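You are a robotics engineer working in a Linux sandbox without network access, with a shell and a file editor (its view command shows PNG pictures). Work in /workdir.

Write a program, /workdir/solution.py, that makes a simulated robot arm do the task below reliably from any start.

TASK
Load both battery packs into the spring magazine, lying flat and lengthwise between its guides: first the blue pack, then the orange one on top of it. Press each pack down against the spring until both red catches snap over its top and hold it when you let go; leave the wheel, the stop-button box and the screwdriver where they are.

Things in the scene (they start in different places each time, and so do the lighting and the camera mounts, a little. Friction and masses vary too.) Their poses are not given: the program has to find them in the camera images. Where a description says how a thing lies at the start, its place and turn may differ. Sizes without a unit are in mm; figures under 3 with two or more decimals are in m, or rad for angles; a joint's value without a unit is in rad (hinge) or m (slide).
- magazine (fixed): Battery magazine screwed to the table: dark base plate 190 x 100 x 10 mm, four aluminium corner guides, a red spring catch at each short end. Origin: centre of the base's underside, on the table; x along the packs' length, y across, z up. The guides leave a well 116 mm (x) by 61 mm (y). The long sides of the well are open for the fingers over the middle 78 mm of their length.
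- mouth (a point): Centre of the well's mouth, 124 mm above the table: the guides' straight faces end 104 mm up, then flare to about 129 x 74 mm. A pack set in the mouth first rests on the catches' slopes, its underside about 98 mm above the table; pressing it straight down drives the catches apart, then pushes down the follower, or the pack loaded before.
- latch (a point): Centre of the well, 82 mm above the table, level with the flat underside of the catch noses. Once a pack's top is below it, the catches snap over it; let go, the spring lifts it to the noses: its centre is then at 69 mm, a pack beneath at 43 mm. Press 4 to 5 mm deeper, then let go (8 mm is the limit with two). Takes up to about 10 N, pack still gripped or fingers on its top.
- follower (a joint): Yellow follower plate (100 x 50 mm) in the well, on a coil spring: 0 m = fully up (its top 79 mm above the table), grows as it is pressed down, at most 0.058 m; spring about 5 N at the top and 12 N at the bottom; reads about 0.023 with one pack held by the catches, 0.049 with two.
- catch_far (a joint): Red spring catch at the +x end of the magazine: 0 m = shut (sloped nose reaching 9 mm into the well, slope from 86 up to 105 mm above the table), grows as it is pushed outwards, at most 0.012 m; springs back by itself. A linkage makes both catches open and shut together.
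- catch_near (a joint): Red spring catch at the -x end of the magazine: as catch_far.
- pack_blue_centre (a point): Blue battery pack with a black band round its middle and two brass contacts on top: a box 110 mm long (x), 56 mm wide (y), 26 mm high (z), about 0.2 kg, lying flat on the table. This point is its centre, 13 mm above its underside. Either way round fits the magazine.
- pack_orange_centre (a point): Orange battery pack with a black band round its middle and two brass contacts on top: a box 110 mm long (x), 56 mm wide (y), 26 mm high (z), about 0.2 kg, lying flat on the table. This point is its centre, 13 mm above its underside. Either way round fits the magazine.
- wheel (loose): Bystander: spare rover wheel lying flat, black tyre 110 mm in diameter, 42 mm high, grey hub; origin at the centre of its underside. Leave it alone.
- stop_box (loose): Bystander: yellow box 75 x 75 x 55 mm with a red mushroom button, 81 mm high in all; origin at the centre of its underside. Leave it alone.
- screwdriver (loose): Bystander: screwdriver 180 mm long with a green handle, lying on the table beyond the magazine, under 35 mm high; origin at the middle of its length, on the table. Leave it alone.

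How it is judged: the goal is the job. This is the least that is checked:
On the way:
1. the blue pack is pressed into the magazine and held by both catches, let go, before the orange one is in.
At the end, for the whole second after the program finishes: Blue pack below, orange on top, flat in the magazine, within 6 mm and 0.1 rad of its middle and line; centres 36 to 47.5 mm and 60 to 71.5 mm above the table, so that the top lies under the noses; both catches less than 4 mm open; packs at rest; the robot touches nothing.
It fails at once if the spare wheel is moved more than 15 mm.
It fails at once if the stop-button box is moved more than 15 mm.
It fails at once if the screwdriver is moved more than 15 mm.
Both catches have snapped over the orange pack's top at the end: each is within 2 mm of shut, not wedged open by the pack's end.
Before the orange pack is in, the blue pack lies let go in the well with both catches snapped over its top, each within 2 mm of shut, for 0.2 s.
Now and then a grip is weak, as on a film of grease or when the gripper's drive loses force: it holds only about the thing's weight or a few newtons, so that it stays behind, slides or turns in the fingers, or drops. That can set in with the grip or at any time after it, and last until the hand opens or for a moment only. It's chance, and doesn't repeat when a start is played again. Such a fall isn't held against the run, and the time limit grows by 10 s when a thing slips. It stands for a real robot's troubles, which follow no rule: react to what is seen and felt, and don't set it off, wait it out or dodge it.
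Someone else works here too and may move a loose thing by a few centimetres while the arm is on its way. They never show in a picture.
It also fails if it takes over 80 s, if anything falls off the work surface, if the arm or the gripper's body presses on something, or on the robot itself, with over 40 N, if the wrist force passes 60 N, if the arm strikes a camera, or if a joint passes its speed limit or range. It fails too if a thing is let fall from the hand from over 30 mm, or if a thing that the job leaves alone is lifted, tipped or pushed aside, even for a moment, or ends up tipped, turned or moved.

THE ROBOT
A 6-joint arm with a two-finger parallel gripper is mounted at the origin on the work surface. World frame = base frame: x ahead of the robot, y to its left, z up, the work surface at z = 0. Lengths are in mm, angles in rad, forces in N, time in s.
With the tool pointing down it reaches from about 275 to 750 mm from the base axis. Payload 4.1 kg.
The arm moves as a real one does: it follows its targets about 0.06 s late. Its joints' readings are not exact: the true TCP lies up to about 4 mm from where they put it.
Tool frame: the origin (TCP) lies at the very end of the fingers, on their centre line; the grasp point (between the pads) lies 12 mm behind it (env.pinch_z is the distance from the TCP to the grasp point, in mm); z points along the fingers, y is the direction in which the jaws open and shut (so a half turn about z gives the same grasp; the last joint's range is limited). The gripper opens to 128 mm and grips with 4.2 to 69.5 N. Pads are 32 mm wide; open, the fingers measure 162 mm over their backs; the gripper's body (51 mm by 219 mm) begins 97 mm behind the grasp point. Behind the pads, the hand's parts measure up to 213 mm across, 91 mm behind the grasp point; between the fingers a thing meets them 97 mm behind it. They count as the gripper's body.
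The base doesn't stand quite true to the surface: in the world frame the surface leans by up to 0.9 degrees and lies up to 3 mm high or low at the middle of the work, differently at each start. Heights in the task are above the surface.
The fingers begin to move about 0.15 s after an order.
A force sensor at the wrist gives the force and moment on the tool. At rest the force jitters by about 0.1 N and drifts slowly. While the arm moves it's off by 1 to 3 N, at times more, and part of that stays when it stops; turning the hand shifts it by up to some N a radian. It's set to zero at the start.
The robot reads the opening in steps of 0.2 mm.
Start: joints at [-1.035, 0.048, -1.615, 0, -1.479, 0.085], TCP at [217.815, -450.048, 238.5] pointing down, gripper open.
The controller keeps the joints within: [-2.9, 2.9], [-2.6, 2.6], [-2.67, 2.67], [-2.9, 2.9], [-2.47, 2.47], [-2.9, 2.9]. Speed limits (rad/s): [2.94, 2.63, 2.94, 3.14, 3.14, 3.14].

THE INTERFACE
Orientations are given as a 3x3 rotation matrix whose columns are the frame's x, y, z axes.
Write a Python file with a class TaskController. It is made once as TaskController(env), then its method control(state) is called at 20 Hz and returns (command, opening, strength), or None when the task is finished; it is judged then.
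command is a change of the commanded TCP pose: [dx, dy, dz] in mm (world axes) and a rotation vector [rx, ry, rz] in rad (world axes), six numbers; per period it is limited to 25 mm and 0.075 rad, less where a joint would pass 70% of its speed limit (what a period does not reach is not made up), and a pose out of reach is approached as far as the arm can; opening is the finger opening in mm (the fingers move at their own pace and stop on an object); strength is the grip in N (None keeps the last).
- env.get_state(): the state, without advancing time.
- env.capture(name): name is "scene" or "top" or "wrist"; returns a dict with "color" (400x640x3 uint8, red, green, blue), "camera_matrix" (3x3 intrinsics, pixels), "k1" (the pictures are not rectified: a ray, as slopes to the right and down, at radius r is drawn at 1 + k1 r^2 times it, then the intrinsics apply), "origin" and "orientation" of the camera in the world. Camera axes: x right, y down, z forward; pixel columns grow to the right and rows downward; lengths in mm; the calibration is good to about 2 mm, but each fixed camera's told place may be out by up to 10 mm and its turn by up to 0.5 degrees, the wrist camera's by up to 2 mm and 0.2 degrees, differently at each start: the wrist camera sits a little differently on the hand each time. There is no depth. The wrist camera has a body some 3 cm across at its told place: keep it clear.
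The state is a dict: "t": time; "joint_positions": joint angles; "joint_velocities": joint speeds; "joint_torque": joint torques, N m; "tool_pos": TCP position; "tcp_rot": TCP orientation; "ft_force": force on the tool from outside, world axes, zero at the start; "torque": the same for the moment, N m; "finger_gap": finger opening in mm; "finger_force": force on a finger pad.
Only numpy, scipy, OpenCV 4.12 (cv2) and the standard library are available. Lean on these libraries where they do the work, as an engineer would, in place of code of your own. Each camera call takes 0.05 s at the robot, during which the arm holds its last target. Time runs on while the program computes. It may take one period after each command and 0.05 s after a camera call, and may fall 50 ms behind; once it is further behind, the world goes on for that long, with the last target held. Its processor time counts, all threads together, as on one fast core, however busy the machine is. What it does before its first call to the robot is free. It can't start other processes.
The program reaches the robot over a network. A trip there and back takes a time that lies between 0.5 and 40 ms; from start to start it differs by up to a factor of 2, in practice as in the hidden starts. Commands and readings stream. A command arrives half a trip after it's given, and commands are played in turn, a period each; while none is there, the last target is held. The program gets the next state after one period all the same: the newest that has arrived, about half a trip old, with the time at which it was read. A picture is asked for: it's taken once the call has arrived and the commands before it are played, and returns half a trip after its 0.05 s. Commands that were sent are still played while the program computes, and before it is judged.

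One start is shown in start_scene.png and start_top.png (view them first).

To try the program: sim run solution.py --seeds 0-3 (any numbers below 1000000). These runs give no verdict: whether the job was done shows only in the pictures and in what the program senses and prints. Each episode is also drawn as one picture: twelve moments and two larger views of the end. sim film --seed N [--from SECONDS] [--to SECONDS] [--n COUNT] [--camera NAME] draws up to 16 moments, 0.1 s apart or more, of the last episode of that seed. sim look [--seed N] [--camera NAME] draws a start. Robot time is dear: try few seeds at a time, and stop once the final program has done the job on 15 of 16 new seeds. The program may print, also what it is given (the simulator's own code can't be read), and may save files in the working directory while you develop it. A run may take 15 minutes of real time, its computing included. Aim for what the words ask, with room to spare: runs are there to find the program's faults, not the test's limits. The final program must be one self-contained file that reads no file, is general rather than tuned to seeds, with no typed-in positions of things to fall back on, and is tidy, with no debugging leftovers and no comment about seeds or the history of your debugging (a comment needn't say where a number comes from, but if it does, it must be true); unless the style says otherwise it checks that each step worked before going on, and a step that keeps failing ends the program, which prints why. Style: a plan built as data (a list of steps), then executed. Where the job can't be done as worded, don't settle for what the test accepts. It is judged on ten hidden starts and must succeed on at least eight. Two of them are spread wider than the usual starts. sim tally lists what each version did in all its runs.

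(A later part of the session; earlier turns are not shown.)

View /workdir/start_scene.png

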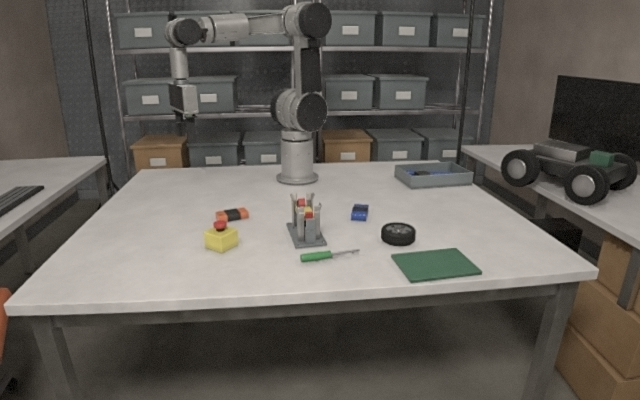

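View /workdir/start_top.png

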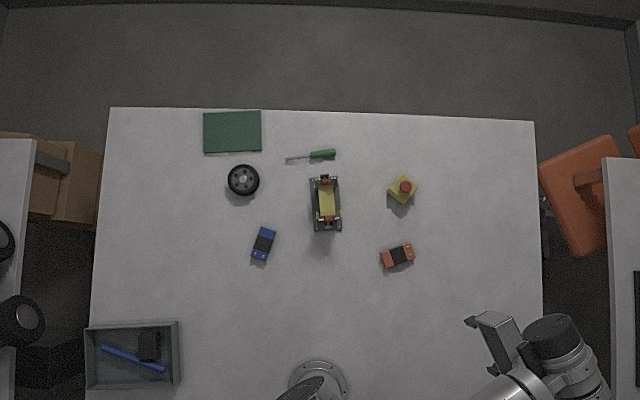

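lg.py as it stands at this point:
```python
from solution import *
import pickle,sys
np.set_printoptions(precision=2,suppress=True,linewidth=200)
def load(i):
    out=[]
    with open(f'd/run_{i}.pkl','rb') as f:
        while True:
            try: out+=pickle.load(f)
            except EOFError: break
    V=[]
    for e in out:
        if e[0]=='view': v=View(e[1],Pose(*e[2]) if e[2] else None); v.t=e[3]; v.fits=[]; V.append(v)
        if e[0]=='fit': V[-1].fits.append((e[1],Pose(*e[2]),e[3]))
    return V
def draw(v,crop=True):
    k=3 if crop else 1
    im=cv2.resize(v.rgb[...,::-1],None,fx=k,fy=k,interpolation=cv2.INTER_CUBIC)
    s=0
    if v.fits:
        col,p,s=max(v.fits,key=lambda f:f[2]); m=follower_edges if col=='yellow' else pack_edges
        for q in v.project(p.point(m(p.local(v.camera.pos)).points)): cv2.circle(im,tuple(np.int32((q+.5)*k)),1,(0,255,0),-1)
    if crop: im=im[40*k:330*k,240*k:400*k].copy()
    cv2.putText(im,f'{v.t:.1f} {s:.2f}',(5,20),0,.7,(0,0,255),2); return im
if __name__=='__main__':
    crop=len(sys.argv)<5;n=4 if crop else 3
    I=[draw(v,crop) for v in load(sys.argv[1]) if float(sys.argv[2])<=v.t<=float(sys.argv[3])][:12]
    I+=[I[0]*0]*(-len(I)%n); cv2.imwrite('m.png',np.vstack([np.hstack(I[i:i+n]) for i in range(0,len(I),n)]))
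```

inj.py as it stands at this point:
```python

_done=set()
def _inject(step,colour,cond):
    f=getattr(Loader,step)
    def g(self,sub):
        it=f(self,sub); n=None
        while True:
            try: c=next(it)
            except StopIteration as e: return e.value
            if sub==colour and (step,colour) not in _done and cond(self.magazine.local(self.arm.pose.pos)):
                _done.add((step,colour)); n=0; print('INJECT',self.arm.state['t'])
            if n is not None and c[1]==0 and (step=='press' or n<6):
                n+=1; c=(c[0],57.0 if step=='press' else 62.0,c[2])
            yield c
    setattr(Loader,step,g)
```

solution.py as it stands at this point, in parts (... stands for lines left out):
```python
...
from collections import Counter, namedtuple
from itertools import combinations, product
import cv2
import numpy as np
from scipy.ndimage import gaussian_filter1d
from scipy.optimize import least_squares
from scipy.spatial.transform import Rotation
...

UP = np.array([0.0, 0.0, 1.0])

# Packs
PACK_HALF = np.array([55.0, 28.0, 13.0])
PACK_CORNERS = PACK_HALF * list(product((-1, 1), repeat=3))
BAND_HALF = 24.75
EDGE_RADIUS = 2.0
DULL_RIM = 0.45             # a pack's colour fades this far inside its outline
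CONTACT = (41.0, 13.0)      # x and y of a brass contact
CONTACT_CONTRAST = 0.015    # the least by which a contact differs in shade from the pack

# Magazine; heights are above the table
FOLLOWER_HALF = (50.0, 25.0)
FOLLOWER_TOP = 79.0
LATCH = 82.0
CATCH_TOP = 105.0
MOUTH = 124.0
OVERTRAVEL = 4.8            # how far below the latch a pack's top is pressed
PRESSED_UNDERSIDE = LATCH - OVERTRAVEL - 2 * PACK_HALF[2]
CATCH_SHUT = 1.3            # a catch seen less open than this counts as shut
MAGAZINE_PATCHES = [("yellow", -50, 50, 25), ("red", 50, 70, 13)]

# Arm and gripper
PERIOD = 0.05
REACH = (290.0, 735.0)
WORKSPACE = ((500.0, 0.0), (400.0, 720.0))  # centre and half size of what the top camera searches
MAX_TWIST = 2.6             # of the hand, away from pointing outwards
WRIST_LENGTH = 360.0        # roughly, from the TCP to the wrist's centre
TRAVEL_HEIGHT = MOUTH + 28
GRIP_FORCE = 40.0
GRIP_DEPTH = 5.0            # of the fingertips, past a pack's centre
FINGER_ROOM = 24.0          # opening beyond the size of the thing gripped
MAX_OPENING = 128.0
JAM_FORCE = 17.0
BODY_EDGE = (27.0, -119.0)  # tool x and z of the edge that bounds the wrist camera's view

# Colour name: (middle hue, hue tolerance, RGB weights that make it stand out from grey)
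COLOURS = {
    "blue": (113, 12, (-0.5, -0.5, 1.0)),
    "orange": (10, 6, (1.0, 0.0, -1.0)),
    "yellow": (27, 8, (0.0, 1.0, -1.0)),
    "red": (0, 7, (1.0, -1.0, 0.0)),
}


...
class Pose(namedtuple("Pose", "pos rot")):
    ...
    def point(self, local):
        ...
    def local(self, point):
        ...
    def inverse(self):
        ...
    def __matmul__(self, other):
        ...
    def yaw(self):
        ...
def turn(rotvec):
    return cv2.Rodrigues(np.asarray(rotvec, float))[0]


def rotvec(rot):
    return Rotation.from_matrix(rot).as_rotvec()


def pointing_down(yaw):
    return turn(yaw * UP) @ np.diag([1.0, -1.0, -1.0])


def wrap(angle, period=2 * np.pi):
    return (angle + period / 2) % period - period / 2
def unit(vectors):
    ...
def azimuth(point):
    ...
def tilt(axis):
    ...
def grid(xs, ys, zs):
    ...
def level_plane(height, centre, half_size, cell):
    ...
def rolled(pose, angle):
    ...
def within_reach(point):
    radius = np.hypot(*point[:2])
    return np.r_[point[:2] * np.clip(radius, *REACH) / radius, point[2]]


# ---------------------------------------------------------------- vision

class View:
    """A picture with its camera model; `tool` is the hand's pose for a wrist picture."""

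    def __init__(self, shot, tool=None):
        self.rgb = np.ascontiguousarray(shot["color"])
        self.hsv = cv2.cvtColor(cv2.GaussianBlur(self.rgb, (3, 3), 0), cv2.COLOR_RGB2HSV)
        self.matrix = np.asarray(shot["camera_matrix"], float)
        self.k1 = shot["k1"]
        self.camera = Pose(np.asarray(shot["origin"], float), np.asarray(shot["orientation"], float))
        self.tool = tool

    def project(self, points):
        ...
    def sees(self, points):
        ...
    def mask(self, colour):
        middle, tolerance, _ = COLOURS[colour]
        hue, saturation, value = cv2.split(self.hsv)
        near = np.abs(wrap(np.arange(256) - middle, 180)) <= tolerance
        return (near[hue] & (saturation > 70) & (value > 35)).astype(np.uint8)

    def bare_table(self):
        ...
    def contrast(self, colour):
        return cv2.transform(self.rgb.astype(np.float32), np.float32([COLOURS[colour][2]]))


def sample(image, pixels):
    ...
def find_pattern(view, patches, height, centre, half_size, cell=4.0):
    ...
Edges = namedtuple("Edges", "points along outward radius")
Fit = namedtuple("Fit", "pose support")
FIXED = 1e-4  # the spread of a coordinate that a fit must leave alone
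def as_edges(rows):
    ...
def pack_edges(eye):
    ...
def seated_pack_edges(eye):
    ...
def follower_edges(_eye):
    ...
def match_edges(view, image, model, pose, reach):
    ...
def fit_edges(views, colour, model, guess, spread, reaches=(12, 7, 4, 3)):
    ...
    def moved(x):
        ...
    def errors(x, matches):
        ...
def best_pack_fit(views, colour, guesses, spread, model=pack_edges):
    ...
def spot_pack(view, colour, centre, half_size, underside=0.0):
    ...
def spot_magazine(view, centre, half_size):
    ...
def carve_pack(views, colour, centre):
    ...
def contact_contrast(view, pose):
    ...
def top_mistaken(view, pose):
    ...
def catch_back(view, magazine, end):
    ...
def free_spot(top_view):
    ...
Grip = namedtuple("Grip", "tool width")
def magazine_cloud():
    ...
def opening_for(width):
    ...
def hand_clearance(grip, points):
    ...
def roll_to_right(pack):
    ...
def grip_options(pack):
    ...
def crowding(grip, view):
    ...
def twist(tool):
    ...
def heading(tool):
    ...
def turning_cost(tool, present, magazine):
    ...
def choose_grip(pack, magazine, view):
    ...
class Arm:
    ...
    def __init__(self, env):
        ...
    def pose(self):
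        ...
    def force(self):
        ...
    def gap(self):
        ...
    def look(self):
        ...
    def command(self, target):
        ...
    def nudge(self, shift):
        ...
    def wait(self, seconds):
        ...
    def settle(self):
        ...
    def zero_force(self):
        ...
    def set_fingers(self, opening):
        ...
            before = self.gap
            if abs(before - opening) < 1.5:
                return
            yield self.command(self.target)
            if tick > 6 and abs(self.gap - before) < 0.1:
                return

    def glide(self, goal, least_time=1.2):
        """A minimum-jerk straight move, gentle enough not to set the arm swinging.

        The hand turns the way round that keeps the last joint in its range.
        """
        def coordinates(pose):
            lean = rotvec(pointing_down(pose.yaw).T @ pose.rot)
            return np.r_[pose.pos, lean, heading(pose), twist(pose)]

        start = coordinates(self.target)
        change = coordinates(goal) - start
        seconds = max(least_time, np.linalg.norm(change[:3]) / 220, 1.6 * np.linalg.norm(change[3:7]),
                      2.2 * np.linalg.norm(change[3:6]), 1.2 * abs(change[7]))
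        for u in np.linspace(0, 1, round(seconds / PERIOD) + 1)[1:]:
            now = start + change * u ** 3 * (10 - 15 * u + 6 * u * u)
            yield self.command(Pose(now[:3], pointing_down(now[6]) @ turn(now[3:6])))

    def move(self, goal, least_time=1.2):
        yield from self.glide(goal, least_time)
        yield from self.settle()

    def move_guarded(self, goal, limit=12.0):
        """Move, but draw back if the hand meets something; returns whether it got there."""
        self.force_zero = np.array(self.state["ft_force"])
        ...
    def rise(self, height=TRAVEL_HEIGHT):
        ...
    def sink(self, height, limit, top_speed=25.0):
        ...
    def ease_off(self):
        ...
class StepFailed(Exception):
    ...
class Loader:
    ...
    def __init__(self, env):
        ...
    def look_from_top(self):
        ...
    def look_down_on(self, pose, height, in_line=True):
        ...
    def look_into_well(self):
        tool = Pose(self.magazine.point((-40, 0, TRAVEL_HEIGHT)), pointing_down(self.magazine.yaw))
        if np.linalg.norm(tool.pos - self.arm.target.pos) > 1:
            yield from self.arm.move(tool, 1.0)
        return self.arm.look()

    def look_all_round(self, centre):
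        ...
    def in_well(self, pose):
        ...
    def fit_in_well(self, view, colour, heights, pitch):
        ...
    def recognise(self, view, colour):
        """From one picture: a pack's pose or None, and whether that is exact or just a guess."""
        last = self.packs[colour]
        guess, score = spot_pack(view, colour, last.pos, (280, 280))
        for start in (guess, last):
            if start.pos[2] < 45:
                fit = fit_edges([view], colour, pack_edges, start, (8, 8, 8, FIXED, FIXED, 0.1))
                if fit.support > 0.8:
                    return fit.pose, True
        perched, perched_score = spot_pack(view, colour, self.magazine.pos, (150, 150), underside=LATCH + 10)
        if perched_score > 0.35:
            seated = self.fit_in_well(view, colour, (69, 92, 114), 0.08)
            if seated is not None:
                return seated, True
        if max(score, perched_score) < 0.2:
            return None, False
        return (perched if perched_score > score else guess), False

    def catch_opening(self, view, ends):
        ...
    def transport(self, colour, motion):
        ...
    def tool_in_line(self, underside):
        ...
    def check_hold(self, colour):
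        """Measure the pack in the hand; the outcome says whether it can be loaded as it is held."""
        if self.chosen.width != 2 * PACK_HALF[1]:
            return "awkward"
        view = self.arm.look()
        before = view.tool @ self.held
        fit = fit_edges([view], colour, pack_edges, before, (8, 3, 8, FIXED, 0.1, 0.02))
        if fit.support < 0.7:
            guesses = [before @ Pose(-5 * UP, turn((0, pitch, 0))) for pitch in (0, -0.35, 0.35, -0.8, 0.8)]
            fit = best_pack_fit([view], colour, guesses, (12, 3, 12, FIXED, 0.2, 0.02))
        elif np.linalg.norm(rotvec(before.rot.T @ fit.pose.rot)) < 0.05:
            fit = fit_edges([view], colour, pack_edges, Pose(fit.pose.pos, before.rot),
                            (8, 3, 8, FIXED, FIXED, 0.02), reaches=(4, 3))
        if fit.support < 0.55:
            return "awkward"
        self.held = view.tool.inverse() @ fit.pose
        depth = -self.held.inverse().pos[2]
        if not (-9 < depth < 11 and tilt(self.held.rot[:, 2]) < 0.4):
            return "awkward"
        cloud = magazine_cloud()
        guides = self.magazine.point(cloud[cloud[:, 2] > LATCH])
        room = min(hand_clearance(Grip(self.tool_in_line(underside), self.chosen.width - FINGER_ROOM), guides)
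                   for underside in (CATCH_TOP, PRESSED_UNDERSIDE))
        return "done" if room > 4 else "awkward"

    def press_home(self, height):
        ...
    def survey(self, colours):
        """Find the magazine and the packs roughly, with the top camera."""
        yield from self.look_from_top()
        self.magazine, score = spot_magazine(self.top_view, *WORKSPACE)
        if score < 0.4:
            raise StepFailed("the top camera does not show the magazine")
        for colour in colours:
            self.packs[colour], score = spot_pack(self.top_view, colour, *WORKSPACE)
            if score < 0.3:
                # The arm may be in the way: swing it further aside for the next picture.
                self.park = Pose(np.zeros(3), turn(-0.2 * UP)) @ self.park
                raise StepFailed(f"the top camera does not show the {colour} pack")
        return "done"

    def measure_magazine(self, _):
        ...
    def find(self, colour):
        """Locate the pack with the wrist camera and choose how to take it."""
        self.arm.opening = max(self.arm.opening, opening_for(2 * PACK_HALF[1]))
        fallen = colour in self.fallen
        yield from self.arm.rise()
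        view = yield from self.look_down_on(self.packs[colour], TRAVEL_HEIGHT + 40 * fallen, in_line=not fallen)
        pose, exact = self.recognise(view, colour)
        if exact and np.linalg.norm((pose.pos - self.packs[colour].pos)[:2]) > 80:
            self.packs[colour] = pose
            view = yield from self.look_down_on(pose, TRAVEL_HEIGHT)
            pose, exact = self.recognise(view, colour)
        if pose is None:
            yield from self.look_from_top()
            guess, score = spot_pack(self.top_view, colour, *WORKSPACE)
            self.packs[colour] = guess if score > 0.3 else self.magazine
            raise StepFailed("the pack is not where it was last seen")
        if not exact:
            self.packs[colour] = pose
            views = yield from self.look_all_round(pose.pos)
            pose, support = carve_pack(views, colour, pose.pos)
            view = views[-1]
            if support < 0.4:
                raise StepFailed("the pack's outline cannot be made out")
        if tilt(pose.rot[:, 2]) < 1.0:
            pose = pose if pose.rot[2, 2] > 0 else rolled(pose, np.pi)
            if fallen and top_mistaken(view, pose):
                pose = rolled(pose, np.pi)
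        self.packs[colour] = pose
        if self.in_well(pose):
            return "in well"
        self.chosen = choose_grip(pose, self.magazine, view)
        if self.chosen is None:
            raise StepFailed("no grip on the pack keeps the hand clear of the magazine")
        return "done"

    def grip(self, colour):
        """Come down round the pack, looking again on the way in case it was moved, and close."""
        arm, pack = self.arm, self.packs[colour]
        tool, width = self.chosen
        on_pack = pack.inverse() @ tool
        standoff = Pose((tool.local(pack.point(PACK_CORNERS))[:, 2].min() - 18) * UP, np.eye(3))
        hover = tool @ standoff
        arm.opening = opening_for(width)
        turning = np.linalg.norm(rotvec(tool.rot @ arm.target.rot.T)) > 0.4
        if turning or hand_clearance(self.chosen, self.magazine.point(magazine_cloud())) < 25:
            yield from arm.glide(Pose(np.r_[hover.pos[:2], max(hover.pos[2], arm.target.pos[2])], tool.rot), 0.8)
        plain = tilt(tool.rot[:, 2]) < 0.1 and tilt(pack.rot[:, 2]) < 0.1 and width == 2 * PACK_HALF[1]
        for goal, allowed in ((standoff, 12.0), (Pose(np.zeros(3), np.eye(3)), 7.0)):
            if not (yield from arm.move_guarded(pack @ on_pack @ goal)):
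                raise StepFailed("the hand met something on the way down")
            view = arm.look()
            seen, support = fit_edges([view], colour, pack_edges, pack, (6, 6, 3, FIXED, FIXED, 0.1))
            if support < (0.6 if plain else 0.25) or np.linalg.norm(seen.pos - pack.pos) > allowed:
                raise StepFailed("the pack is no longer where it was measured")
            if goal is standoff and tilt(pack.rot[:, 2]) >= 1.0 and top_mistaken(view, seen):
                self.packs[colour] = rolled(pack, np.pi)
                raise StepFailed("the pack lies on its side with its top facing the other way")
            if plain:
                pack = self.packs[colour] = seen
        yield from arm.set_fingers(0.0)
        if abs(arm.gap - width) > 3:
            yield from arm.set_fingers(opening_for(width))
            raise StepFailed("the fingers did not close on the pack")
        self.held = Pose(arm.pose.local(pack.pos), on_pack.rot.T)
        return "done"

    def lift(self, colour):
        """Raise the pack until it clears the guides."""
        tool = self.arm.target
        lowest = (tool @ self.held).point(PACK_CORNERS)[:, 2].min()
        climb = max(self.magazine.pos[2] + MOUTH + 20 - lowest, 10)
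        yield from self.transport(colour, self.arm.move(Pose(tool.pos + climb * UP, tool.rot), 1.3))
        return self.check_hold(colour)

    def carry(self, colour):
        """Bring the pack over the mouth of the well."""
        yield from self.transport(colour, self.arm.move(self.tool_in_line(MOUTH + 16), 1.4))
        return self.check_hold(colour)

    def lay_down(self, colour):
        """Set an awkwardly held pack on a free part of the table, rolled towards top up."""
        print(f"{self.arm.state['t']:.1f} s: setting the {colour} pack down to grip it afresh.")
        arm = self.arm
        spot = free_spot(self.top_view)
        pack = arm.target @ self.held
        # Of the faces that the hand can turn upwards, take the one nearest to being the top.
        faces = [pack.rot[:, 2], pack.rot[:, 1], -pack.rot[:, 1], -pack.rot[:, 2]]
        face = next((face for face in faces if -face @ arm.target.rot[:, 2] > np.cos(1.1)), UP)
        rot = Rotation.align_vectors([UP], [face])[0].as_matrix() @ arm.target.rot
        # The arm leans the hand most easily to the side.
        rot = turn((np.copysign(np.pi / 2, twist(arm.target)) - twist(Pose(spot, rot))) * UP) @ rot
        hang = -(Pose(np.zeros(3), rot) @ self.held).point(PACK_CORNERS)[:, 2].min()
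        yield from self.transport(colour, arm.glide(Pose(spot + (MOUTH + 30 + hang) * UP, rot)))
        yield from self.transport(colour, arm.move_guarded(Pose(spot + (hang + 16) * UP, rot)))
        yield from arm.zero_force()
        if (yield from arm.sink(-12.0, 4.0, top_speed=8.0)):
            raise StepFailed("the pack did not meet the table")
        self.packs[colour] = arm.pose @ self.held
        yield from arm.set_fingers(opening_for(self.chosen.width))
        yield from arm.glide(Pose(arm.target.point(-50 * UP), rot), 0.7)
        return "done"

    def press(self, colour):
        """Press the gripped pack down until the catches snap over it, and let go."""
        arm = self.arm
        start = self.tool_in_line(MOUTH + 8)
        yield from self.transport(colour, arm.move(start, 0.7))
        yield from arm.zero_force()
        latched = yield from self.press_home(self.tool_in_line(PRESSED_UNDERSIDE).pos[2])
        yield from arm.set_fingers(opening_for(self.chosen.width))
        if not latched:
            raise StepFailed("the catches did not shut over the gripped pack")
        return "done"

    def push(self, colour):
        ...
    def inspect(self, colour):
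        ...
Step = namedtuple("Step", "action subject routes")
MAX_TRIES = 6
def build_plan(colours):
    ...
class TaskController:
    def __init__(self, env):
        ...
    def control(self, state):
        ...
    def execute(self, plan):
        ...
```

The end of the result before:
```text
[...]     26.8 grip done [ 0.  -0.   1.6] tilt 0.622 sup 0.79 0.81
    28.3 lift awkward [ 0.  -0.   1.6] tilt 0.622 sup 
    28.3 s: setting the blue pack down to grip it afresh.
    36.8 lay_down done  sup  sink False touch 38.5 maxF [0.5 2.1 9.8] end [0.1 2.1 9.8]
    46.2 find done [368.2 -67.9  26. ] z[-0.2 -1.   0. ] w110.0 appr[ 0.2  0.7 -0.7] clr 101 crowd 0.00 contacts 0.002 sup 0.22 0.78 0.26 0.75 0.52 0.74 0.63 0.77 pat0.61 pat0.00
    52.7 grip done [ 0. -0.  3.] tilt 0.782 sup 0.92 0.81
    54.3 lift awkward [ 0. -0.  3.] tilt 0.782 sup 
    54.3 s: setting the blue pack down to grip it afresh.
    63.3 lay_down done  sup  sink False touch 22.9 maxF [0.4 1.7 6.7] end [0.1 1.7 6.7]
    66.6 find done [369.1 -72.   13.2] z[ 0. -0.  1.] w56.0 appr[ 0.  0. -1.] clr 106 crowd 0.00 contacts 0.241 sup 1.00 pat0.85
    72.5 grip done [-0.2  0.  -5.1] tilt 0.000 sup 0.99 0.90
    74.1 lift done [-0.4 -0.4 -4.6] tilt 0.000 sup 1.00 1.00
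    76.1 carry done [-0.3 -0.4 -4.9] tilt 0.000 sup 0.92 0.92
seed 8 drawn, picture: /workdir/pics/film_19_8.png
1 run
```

```bash
cd /workdir; python3 - <<'E'
s=open('solution.py').read()
def rep(a,b):
    global s
    assert a in s,a
    s=s.replace(a,b)
def between(a,b,new):
    global s
    i=s.index(a); j=s.index(b,i); s=s[:i]+new+s[j:]
rep("PERIOD = 0.05\n","PERIOD = 0.05\nSWING_PERIOD = 0.7          # roughly, of the arm's ringing after a sharp move\n")
rep('''    def glide(self, goal, least_time=1.2):
        """A minimum-jerk straight move, gentle enough not to set the arm swinging.
''','''    def glide(self, goal):
        """A straight move whose speed ramps last one swing of the arm, so as not to set it swinging.
''')
between("        seconds = max(least_time","            yield self.command(Pose(now",'''        distance = np.linalg.norm(change[:3])
        cruise = max(distance / 420, min(distance / 150, 0.35), np.linalg.norm(change[3:7]) / 1.3,
                     np.linalg.norm(change[3:6]) / 0.8, abs(change[7]) / 1.6)
        speed = np.ones(3)
        for seconds in (cruise, SWING_PERIOD):
            speed = np.convolve(speed, np.ones(max(round(seconds / PERIOD), 1)))
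        for share in np.cumsum(speed) / speed.sum():
            now = start + change * share
''')
rep('''    def move(self, goal, least_time=1.2):
        yield from self.glide(goal, least_time)''','''    def move(self, goal):
        yield from self.glide(goal)''')
rep("move(tool, 1.0)","move(tool)");rep("tool.rot), 0.8)","tool.rot))");rep("tool.rot), 1.3))","tool.rot)))")
rep("(MOUTH + 16), 1.4))","(MOUTH + 16)))");rep("rot), 0.7)","rot))");rep("move(start, 0.7)","move(start)")
between("        fallen = colour in self.fallen","        pose, exact = self",'''        fallen, last = colour in self.fallen, self.packs[colour]
        on_table = last.pos[2] < ON_TABLE
        yield from self.arm.rise()
        view = yield from self.look_down_on(last, TRAVEL_HEIGHT + (40 if fallen and not on_table else 0),
                                            in_line=on_table and last.rot[2, 2] > 0.9)
''')
rep("start.pos[2] < 45:","start.pos[2] < ON_TABLE:")
rep("if fit.support > 0.8:","if fit.support > (0.8 if tilt(start.rot[:, 2]) < 1.0 else 0.65):")
rep("EDGE_RADIUS = 2.0\n","EDGE_RADIUS = 2.0\nON_TABLE = 45.0             # a pack whose centre is lower than this rests on the table\n")
between("        self.packs[colour] = arm.pose @ self.held\n        yield from arm.set","        return \"done\"",'''        pack = arm.pose @ self.held
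        upper = max((*pack.rot.T, *-pack.rot.T), key=lambda normal: normal[2])
        self.packs[colour] = Pose(pack.pos, turn_up(upper) @ pack.rot)
        yield from arm.set_fingers(opening_for(self.chosen.width))
''')
rep("Rotation.align_vectors([UP], [face])[0].as_matrix() @","turn_up(face) @")
rep('''def pointing_down''','''def turn_up(direction):
    """The least rotation that makes a direction point straight up."""
    return Rotation.align_vectors([UP], [direction])[0].as_matrix()


def pointing_down''')
open('solution.py','w').write(s)
E
(cat solution.py dbg.py; sed "s/step=='press' or n<6/n<5/; s/57.0 if/62.0 if/" inj.py; echo "_inject('press','orange',lambda p:p[2]<136);_inject('carry','blue',lambda p:np.hypot(*p[:2])<150)")>devA.py; sim run devA.py --seeds 8-9
```

```text
seed 8: stopped at 80.00 s: out of time (80.0 s, 0.4 s of it while the program computed)
  peaks (forces smoothed over 0.04 s; joint_speed as a share of its limit): {'wrist_N': 11.56, 'joint_speed': 0.7}; upsets: ['pack_blue was moved 16 mm at 4.8 s']
  printed:
    id 636_-56
    0.0 survey done  sup  pat0.87 pat0.79 pat0.84
    3.9 measure_magazine done [638.9 -48.4  -0.6] 0.28 [68.5 67.9] sup 1.00 1.00 pat0.89
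    5.8 find done [436.6 251.1  12.2] z[0. 0. 1.] w56.0 appr[-0.  0. -1.] clr 197 crowd 0.00 contacts 0.263 sup 1.00 pat0.88
    9.2 grip done [-0.1  0.3 -4.9] tilt 0.000 sup 0.97 1.00
    10.7 lift done [-0.3 -0.3 -4.4] tilt 0.000 sup 1.00 1.00
    INJECT 11.625
    12.7 s: carry blue failed: the pack slipped out of the fingers.
    15.8 find done [499.4 106.   11.2] z[ 0.  0. -1.] w110.0 appr[ 0.4 -0.6 -0.7] clr 117 crowd 0.00 contacts 0.011 sup 0.90 1.00 pat0.89 pat0.92
    21.5 grip done [ 0.3 -0.2  2.6] tilt 0.785 sup 0.78 0.77
    22.9 lift awkward [ 0.3 -0.2  2.6] tilt 0.785 sup 
    22.9 s: setting the blue pack down to grip it afresh.
    30.1 lay_down done  sup  sink False touch 41.9 maxF [ 0.4  2.5 13.4] end [ 0.2 -2.5 13.4]
    33.3 find done [365.3 -62.4  27.5] z[0.2 1.  0. ] w110.0 appr[-0.1 -0.7 -0.7] clr 75 crowd 0.00 contacts 0.009 sup 0.22 1.00 pat0.62
    38.4 grip done [ 0.3 -0.4  1.6] tilt 0.785 sup 0.80 0.62
    39.8 lift awkward [ 0.3 -0.4  1.6] tilt 0.785 sup 
    39.8 s: setting the blue pack down to grip it afresh.
    46.6 lay_down done  sup  sink False touch 29.7 maxF [ 0.9  3.  14.4] end [-0.9 -3.  14.4]
    50.2 find done [362.5 -65.2  13. ] z[ 0. -0.  1.] w56.0 appr[ 0.  0. -1.] clr 109 crowd 0.00 contacts 0.256 sup 1.00 pat0.86
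    54.1 grip done [ 0.5 -0.5 -6.8] tilt 0.000 sup 0.94 0.97
    55.6 lift done [ 0.3 -0.3 -6.3] tilt 0.000 sup 1.00 1.00
    57.5 carry done [ 0.3 -0.3 -6.5] tilt 0.000 sup 0.95 0.95
    63.4 press done  sup  sink True touch 45.0 maxF [2.9 1.4 9.1] end [-0.3 -0.6  8. ] catch -0.1
    66.0 inspect done [-0.5 -0.6 67.1] sup 0.86 catch 0.0
    68.0 find done [ 402.  -298.6   12.8] z[0. 0. 1.] w56.0 appr[-0.  0. -1.] clr 171 crowd 0.00 contacts 0.053 sup 1.00 pat0.90
    71.3 grip done [ 0.8 -0.1 -6.3] tilt 0.000 sup 1.00 0.98
    72.8 lift done [ 0.4 -0.6 -5.8] tilt 0.000 sup 0.97 0.98
    74.8 carry done [ 0.3 -0.4 -5.9] tilt 0.000 sup 0.93 0.93
    INJECT 76.3583
    77.9 s: press orange failed: the catches did not shut over the gripped pack.
seed 9: stopped at 90.00 s: out of time (90.0 s, 0.38 s of it while the program computed)
  peaks (forces smoothed over 0.04 s; joint_speed as a share of its limit): {'wrist_N': 11.3, 'joint_speed': 0.7}; upsets: ['pack_blue was moved 22 mm at 5.1 s']
  printed:
    id 520_-88
    0.0 survey done  sup  pat0.87 pat0.48 pat0.82
    3.6 measure_magazine done [513.2 -91.4   0.3] 0.27 [68.4 67.9] sup 0.90 0.90 pat0.90
    6.4 find done [473.8 377.5  10.3] z[0. 0. 1.] w56.0 appr[-0. -0. -1.] clr 323 crowd 0.00 contacts 0.189 sup 1.00 pat0.43
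    9.7 grip done [ 0.6 -0.1 -5.5] tilt 0.000 sup 1.00 0.98
    11.2 lift done [ 0.1  1.  -4.7] tilt 0.000 sup 0.89 0.89
    INJECT 12.7333
    13.8 s: carry blue failed: the pack slipped out of the fingers.
    16.9 find done [517.   39.8  11.5] z[ 0.  0. -1.] w110.0 appr[ 0.2 -0.7 -0.7] clr 66 crowd 0.00 contacts 0.001 sup 0.82 1.00 pat0.75 pat0.88
    22.3 grip done [ 0.4 -0.5  2.1] tilt 0.785 sup 0.96 0.81
    23.8 lift awkward [ 0.4 -0.5  2.1] tilt 0.785 sup 
    23.8 s: setting the blue pack down to grip it afresh.
    30.9 lay_down done  sup  sink False touch 42.0 maxF [ 1.8  2.9 14.3] end [ 1.8 -2.9 14.3]
    34.2 find done [339.8 151.3  27.1] z[-0.4  0.9 -0. ] w110.0 appr[ 0.3 -0.7 -0.7] clr 226 crowd 0.00 contacts 0.010 sup 0.19 1.00 pat0.54
    39.3 grip done [ 0.5 -0.5  2.1] tilt 0.785 sup 0.93 0.77
    40.8 lift awkward [ 0.5 -0.5  2.1] tilt 0.785 sup 
    40.8 s: setting the blue pack down to grip it afresh.
    47.5 lay_down done  sup  sink False touch 30.7 maxF [ 0.5  3.3 14.4] end [ 0.5 -3.3 14.4]
    51.5 find done [341.8 147.3  13.7] z[-0. -0.  1.] w56.0 appr[-0.  0. -1.] clr 128 crowd 0.00 contacts 0.203 sup 1.00 pat0.81
    55.4 grip done [ 0.2  0.1 -5.9] tilt 0.000 sup 1.00 0.98
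    56.9 s: lift blue failed: the pack slipped out of the fingers.
    58.4 find done [343.4 143.3  14. ] z[-0. -0.  1.] w56.0 appr[-0.  0. -1.] clr 124 crowd 0.00 contacts 0.200 sup 1.00 pat0.82
    62.3 grip done [ 0.2  0.  -6. ] tilt 0.000 sup 1.00 1.00
    63.8 lift done [ 0.3  0.7 -5.7] tilt 0.000 sup 1.00 1.00
    65.8 carry done [ 0.5  0.7 -5.9] tilt 0.000 sup 1.00 0.95
    71.7 press done  sup  sink True touch 46.6 maxF [3.3 1.3 9.4] end [-0.6 -0.9  8.2] catch -0.2
    74.3 inspect done [-0.4 -0.4 68.3] sup 0.72 catch 0.1
    76.4 find done [ 319.4 -378.8   16. ] z[-0.  0.  1.] w56.0 appr[ 0.  0. -1.] clr 168 crowd 0.00 contacts 0.048 sup 1.00 pat0.89
    79.8 grip done [-0.4 -0.5 -6.2] tilt 0.000 sup 0.99 0.98
    81.3 lift done [-0.5  0.8 -5.8] tilt 0.000 sup 1.00 0.98
    83.5 carry done [-0.3  0.6 -6. ] tilt 0.000 sup 1.00 1.00
    INJECT 85.125
    86.7 s: press orange failed: the catches did not shut over the gripped pack.
    89.1 find in well [513.3 -92.1 102.6] z[ 0. -0.  1.] contacts 0.046 sup 0.29 0.67 1.00 1.00 sink False touch 0.0 maxF [0.5 0.3 2.4] end [ 0.  -0.   2.1] pat0.52 pat0.85
seed 8 drawn, picture: /workdir/pics/film_21_8.png
seed 9 drawn, picture: /workdir/pics/film_21_9.png
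2 run
```

```bash
cd /workdir; cat > t4.py <<'E'
from lg import *
V=load('520_-88')
t,w=V[0],V[3]
u,v=np.int32(t.project(np.array([474,377,26.])))
big=lambda a:cv2.resize(a[v-50:v+50,u-80:u+80],(640,400),interpolation=0)
M=lambda x:np.dstack([x.mask('blue'),x.mask('yellow'),x.mask('orange')])*255
cv2.imwrite('m.png',np.vstack([np.hstack([t.rgb[...,::-1],big(t.rgb[...,::-1]),w.rgb[...,::-1]]),np.hstack([M(t),big(M(t)),M(w)])]))
p=w.fits[0][1]
for x in (-40,40):
    a,b=np.int32(w.project(p.point((x,0,13))));print(w.rgb[b,a],w.hsv[b,a])
import glob
for f in glob.glob('d/run_*'):
    V=load(f[6:-4]); print(f,np.median(V[0].hsv[250:320,150:450],axis=(0,1)),np.median(V[3].hsv[:200],axis=(0,1)))
E
python3 t4.py
```

View /workdir/m.png

```text
[129 132 167] [118  58 168]
[ 86  93 132] [115  88 134]
d/run_556_-12.pkl [  8.   7. 148.] [  5.   8. 178.]
d/run_660_76.pkl [ 18.  10. 127.] [  9.  14. 180.]
d/run_588_-76.pkl [ 18.  15. 145.] [ 11.  17. 172.]
d/run_636_-56.pkl [ 18.  15. 144.] [ 16.  16. 172.]
d/run_664_-12.pkl [ 12.   9. 132.] [ 13.  13. 172.]
d/run_620_100.pkl [  8.   8. 124.] [175.   9. 174.]
d/run_520_-88.pkl [ 19.  19. 138.] [ 15.  21. 173.]
d/run_644_0.pkl [  6.  14. 161.] [177.  15. 177.]
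d/run_584_12.pkl [ 19.  14. 128.] [ 10.  17. 179.]
d/run_628_92.pkl [ 12.   9. 154.] [  0.   9. 175.]
d/run_572_60.pkl [  0.   7. 127.] [  5.  15. 181.]
```

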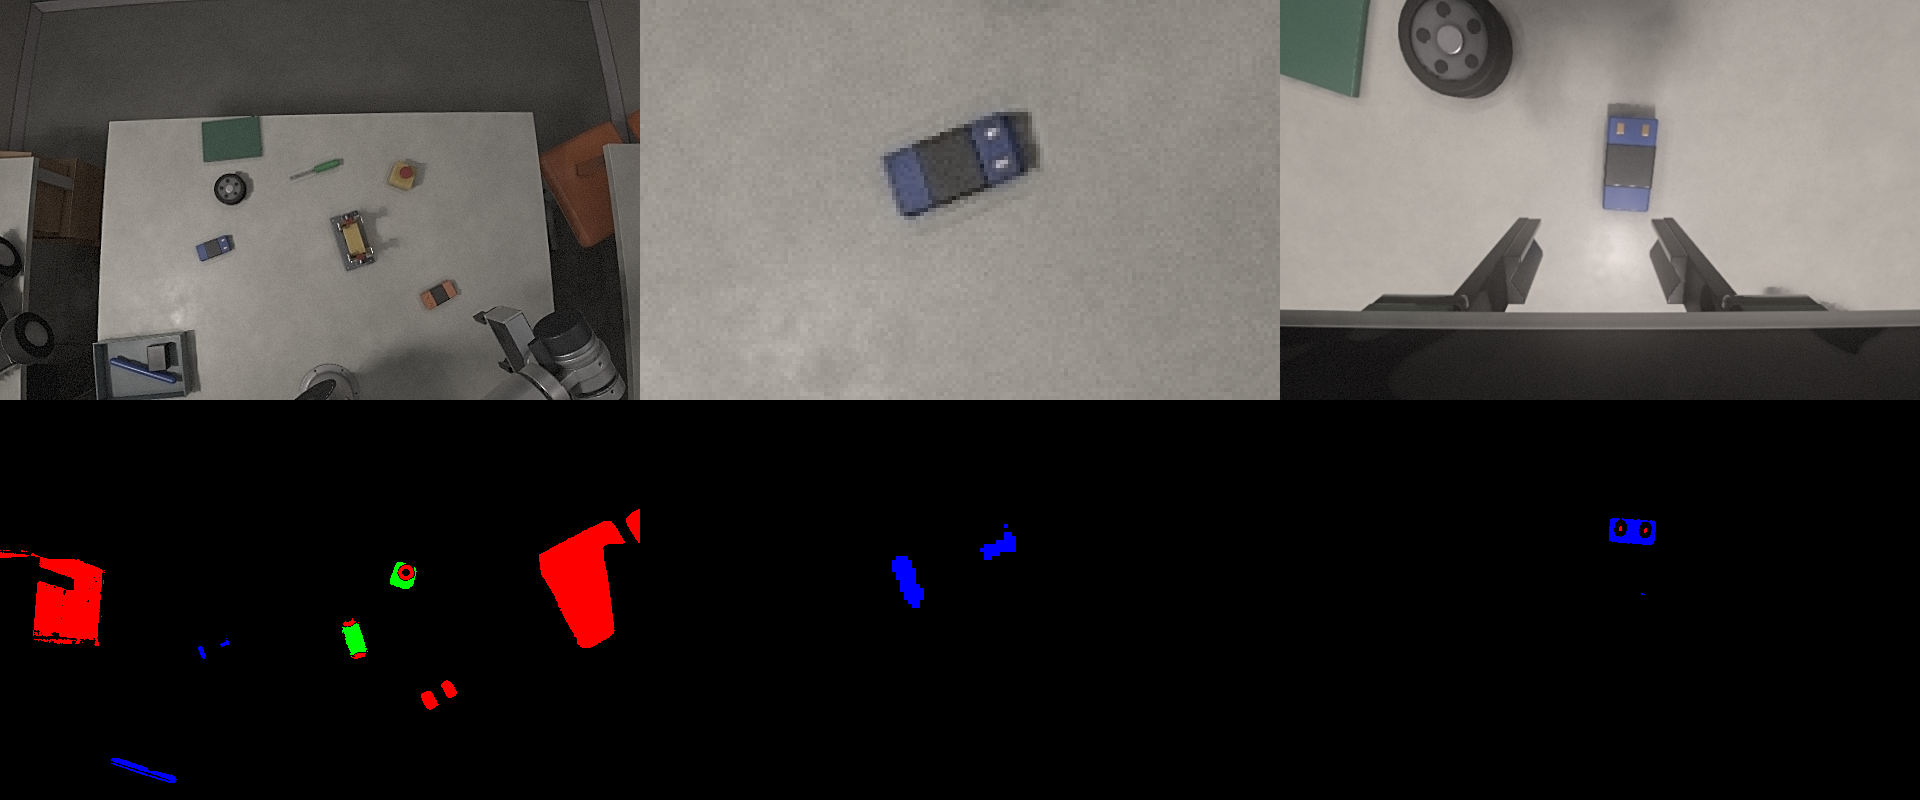

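```bash
cd /workdir; python3 - <<'E'
s=open('solution.py').read()
def rep(a,b):
    global s
    assert a in s,a
    s=s.replace(a,b)
rep('self.rgb = np.ascontiguousarray(shot["color"])','self.rgb = white_balanced(np.ascontiguousarray(shot["color"]))')
rep('''class View:''','''def white_balanced(rgb):
    """Take out the light's tint, judged by the picture's brighter part, which is mostly table."""
    pixels = rgb[::8, ::8].reshape(-1, 3).astype(float)
    brightness = pixels.sum(1)
    tint = np.median(pixels[brightness >= np.percentile(brightness, 70)], 0) + 1
    return cv2.transform(rgb, np.diag(tint.mean() / tint))


class View:''')
rep("(middle hue, hue tolerance, RGB","(middle hue, hue tolerance, least saturation, RGB")
rep("(113, 12, (","(114, 11, 50, (");rep("(10, 6, (","(10, 6, 60, (");rep("(27, 8, (","(27, 9, 50, (");rep("(0, 7, (","(0, 7, 55, (")
rep("middle, tolerance, _ =","middle, tolerance, palest, _ =");rep("saturation > 70","saturation > palest");rep("COLOURS[colour][2]","COLOURS[colour][3]")
rep("CONTACT_CONTRAST = 0.015 ","CONTACT_CONTRAST = 0.02  ")
open('solution.py','w').write(s)
E
mkdir -p looks; for s in $(seq 20 49); do f=$(sim look --seed $s --camera top | awk '{print $2}'); cp $f looks/$s.png; done
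cat > t5.py <<'E'
from lg import *
import glob
L=pickle.load(open('d/p1.pkl','rb'))
def two(v):
    o=''
    for f in (lambda v:spot_magazine(v,*WORKSPACE),lambda v:spot_pack(v,'blue',*WORKSPACE),lambda v:spot_pack(v,'orange',*WORKSPACE)):
        p,s=f(v);h=v.hsv.copy();cv2.circle(v.hsv,tuple(np.int32(v.project(p.pos+30*UP))),27,(0,0,0),-1);q,s2=f(v);v.hsv=h
        o+=f' | {p.pos[:2].astype(int)} {p.yaw:.1f} {s:.2f} next {s2:.2f}'
    return o
for f in sorted(glob.glob('looks/*')): print(f,two(View(dict(L[0],color=cv2.imread(f)[...,::-1]))))
for f in glob.glob('d/run_*'):
    V=load(f[6:-4]);print(f,two(V[0]))
    o=[]
    for v in V:
        if v.fits and v.tool.pos[2]>145:
            c,p,s=max(v.fits,key=lambda f:f[2])
            if c!='yellow' and p.pos[2]<22: o.append(f'{c} {spot_pack(v,c,p.pos,(280,280))[1]:.2f} {fit_edges([v],c,pack_edges,p,(8,8,8,FIXED,FIXED,.1)).support:.2f} c{contact_contrast(v,p if p.rot[2,2]>0 else rolled(p,np.pi)):.3f}')
    print('    ',o)
E
python3 t5.py
```

```text
looks/20.png  | [476  80] 0.0 0.86 next 0.51 | [448 224] 1.3 0.84 next 0.03 | [ 544 -212] 1.4 0.80 next 0.35
looks/21.png  | [608 -16] -0.4 0.85 next 0.51 | [528 352] -0.3 0.82 next 0.00 | [ 480 -316] 1.2 0.85 next 0.37
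looks/22.png  | [636  12] 0.1 0.86 next 0.54 | [444 224] -1.6 0.82 next 0.00 | [ 312 -368] -0.5 0.82 next 0.35
looks/23.png  | [596  84] -0.4 0.84 next 0.54 | [ 604 -240] -1.2 0.83 next 0.41 | [512 260] 0.7 0.85 next 0.35
looks/24.png  | [500  36] 0.0 0.84 next 0.57 | [ 500 -312] -1.4 0.88 next 0.07 | [412 204] -1.4 0.86 next 0.35
looks/25.png  | [436 -16] -0.1 0.89 next 0.49 | [ 504 -248] -0.9 0.83 next 0.19 | [444 172] -0.1 0.86 next 0.38
looks/26.png  | [608  60] 0.1 0.85 next 0.56 | [496 192] 0.1 0.84 next 0.31 | [ 400 -260] -0.5 0.85 next 0.35
looks/27.png  | [484  96] -0.3 0.84 next 0.53 | [ 424 -152] 0.0 0.84 next 0.42 | [632 232] -0.1 0.84 next 0.37
looks/28.png  | [576 148] -0.5 0.82 next 0.49 | [ 352 -300] 1.3 0.83 next 0.03 | [344 360] -0.3 0.84 next 0.38
looks/29.png  | [448 -28] -0.3 0.82 next 0.55 | [ 384 -304] 1.3 0.84 next 0.00 | [496 160] 0.9 0.84 next 0.37
looks/30.png  | [432 -84] 0.1 0.83 next 0.55 | [436 284] 1.0 0.87 next 0.00 | [ 480 -228] -0.9 0.85 next 0.34
looks/31.png  | [568   8] 0.0 0.84 next 0.53 | [ 540 -308] -0.3 0.84 next 0.00 | [528 304] 1.3 0.83 next 0.38
looks/32.png  | [668   4] -0.1 0.82 next 0.57 | [480 352] 0.7 0.77 next 0.02 | [ 628 -240] 0.4 0.82 next 0.38
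looks/33.png  | [520  20] -0.3 0.82 next 0.53 | [ 528 -212] -1.3 0.84 next 0.34 | [564 360] 1.0 0.83 next 0.34
looks/34.png  | [520 -24] 0.1 0.88 next 0.48 | [516 292] 1.0 0.87 next 0.09 | [ 456 -280] -0.5 0.86 next 0.35
looks/35.png  | [620  -8] 0.4 0.87 next 0.52 | [468 172] -1.2 0.80 next 0.00 | [ 460 -352] 0.4 0.87 next 0.37
looks/36.png  | [512 -52] -0.1 0.86 next 0.53 | [ 432 -204] -0.8 0.85 next 0.00 | [528 212] -1.0 0.86 next 0.36
looks/37.png  | [512 -32] 0.3 0.85 next 0.55 | [ 496 -352] -0.4 0.81 next 0.00 | [504 284] 0.4 0.86 next 0.34
looks/38.png  | [480 -20] 0.1 0.88 next 0.53 | [488 164] -1.4 0.88 next 0.42 | [ 548 -296] -0.8 0.86 next 0.34
looks/39.png  | [636 -88] -0.3 0.85 next 0.53 | [508 292] 1.0 0.84 next 0.01 | [ 628 -260] -1.2 0.81 next 0.37
looks/40.png  | [508 -40] -0.4 0.87 next 0.53 | [488 264] -1.3 0.79 next 0.00 | [ 420 -224] 0.4 0.88 next 0.36
looks/41.png  | [572   4] 0.3 0.86 next 0.52 | [616 204] -1.3 0.87 next 0.02 | [ 576 -368] 0.9 0.85 next 0.36
looks/42.png  | [588 -48] 0.1 0.86 next 0.46 | [ 540 -300] -0.4 0.87 next 0.02 | [440 284] 1.3 0.87 next 0.36
looks/43.png  | [576 -96] 0.3 0.82 next 0.52 | [ 464 -388] -0.8 0.82 next 0.02 | [504 188] -0.7 0.84 next 0.36
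looks/44.png  | [556 -16] 0.5 0.84 next 0.55 | [ 400 -204] -0.5 0.85 next 0.00 | [524 276] -1.6 0.85 next 0.37
looks/45.png  | [620   4] 0.3 0.82 next 0.55 | [548 224] 1.3 0.83 next 0.01 | [ 424 -392] 0.3 0.83 next 0.38
looks/46.png  | [732 -44] 0.1 0.85 next 0.52 | [ 532 -164] 1.3 0.85 next 0.33 | [664 260] 1.3 0.84 next 0.36
looks/47.png  | [696 156] -0.4 0.84 next 0.53 | [ 500 -360] 0.0 0.83 next 0.01 | [416 308] -1.0 0.85 next 0.38
looks/48.png  | [652 104] 0.1 0.86 next 0.57 | [408 308] -1.3 0.83 next 0.29 | [ 472 -404] -0.3 0.83 next 0.34
looks/49.png  | [468  72] 0.1 0.87 next 0.50 | [ 360 -300] 1.0 0.89 next 0.00 | [576 260] 0.9 0.85 next 0.35
d/run_556_-12.pkl  | [556 -12] -0.1 0.87 next 0.49 | [484 272] -0.9 0.85 next 0.00 | [ 440 -220] -0.3 0.90 next 0.39
     ['orange 0.91 1.00 c0.046', 'orange 0.91 1.00 c0.040']
d/run_660_76.pkl  | [660  80] -0.3 0.84 next 0.53 | [ 448 -404] 1.4 0.82 next 0.01 | [500 236] -1.3 0.85 next 0.37
     ['blue 0.88 1.00 c0.268', 'orange 0.91 1.00 c0.051', 'orange 0.91 1.00 c0.051', 'orange 0.90 1.00 c0.053']
d/run_588_-76.pkl  | [588 -76] -0.5 0.85 next 0.53 | [ 460 -340] -1.6 0.85 next 0.02 | [536 272] -0.1 0.84 next 0.34
     ['blue 0.86 1.00 c0.237', 'orange 0.89 1.00 c0.056']
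d/run_636_-56.pkl  | [636 -56] 0.3 0.86 next 0.53 | [428 232] 0.4 0.86 next 0.01 | [ 396 -304] 0.9 0.84 next 0.34
     ['blue 0.89 1.00 c0.264', 'blue 0.86 0.89 c0.001', 'blue 0.93 1.00 c0.007', 'blue 0.88 1.00 c0.257', 'orange 0.90 1.00 c0.054']
d/run_664_-12.pkl  | [664  -8] -0.3 0.84 next 0.54 | [476 156] -0.9 0.86 next 0.01 | [ 408 -316] -1.6 0.87 next 0.36
     ['blue 0.89 1.00 c0.274', 'blue 0.87 1.00 c0.235', 'orange 0.89 1.00 c0.073']
d/run_620_100.pkl  | [620 104] 0.0 0.83 next 0.52 | [ 536 -260] 0.1 0.84 next 0.03 | [488 196] 0.8 0.85 next 0.36
     ['blue 0.88 1.00 c0.260', 'orange 0.90 1.00 c0.072', 'orange 0.90 1.00 c0.074']
d/run_520_-88.pkl  | [520 -88] 0.3 0.85 next 0.55 | [504 388] -1.2 0.83 next 0.11 | [ 328 -376] -1.0 0.84 next 0.38
     ['blue 0.86 1.00 c0.189', 'blue 0.92 0.81 c0.001', 'blue 0.93 1.00 c0.001', 'blue 0.89 1.00 c0.204', 'blue 0.89 1.00 c0.202', 'orange 0.91 1.00 c0.048']
d/run_644_0.pkl  | [644   0] -0.4 0.87 next 0.55 | [ 544 -172] 0.3 0.86 next 0.00 | [432 384] 0.1 0.84 next 0.38
     ['blue 0.89 1.00 c0.222', 'orange 0.92 1.00 c0.057']
d/run_584_12.pkl  | [588  12] 0.1 0.84 next 0.53 | [ 404 -280] -0.9 0.85 next 0.02 | [360 304] -1.2 0.84 next 0.39
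     ['blue 0.87 1.00 c0.213', 'blue 0.87 1.00 c0.189', 'orange 0.90 1.00 c0.052']
d/run_628_92.pkl  | [624  92] 0.4 0.82 next 0.53 | [ 476 -396] 0.5 0.84 next 0.00 | [336 296] -0.1 0.85 next 0.36
     ['blue 0.90 1.00 c0.201', 'orange 0.91 1.00 c0.041']
d/run_572_60.pkl  | [576  60] -0.4 0.83 next 0.56 | [ 548 -232] -1.4 0.84 next 0.01 | [528 280] -0.4 0.85 next 0.39
     ['blue 0.88 1.00 c0.259', 'orange 0.89 1.00 c0.051']
```

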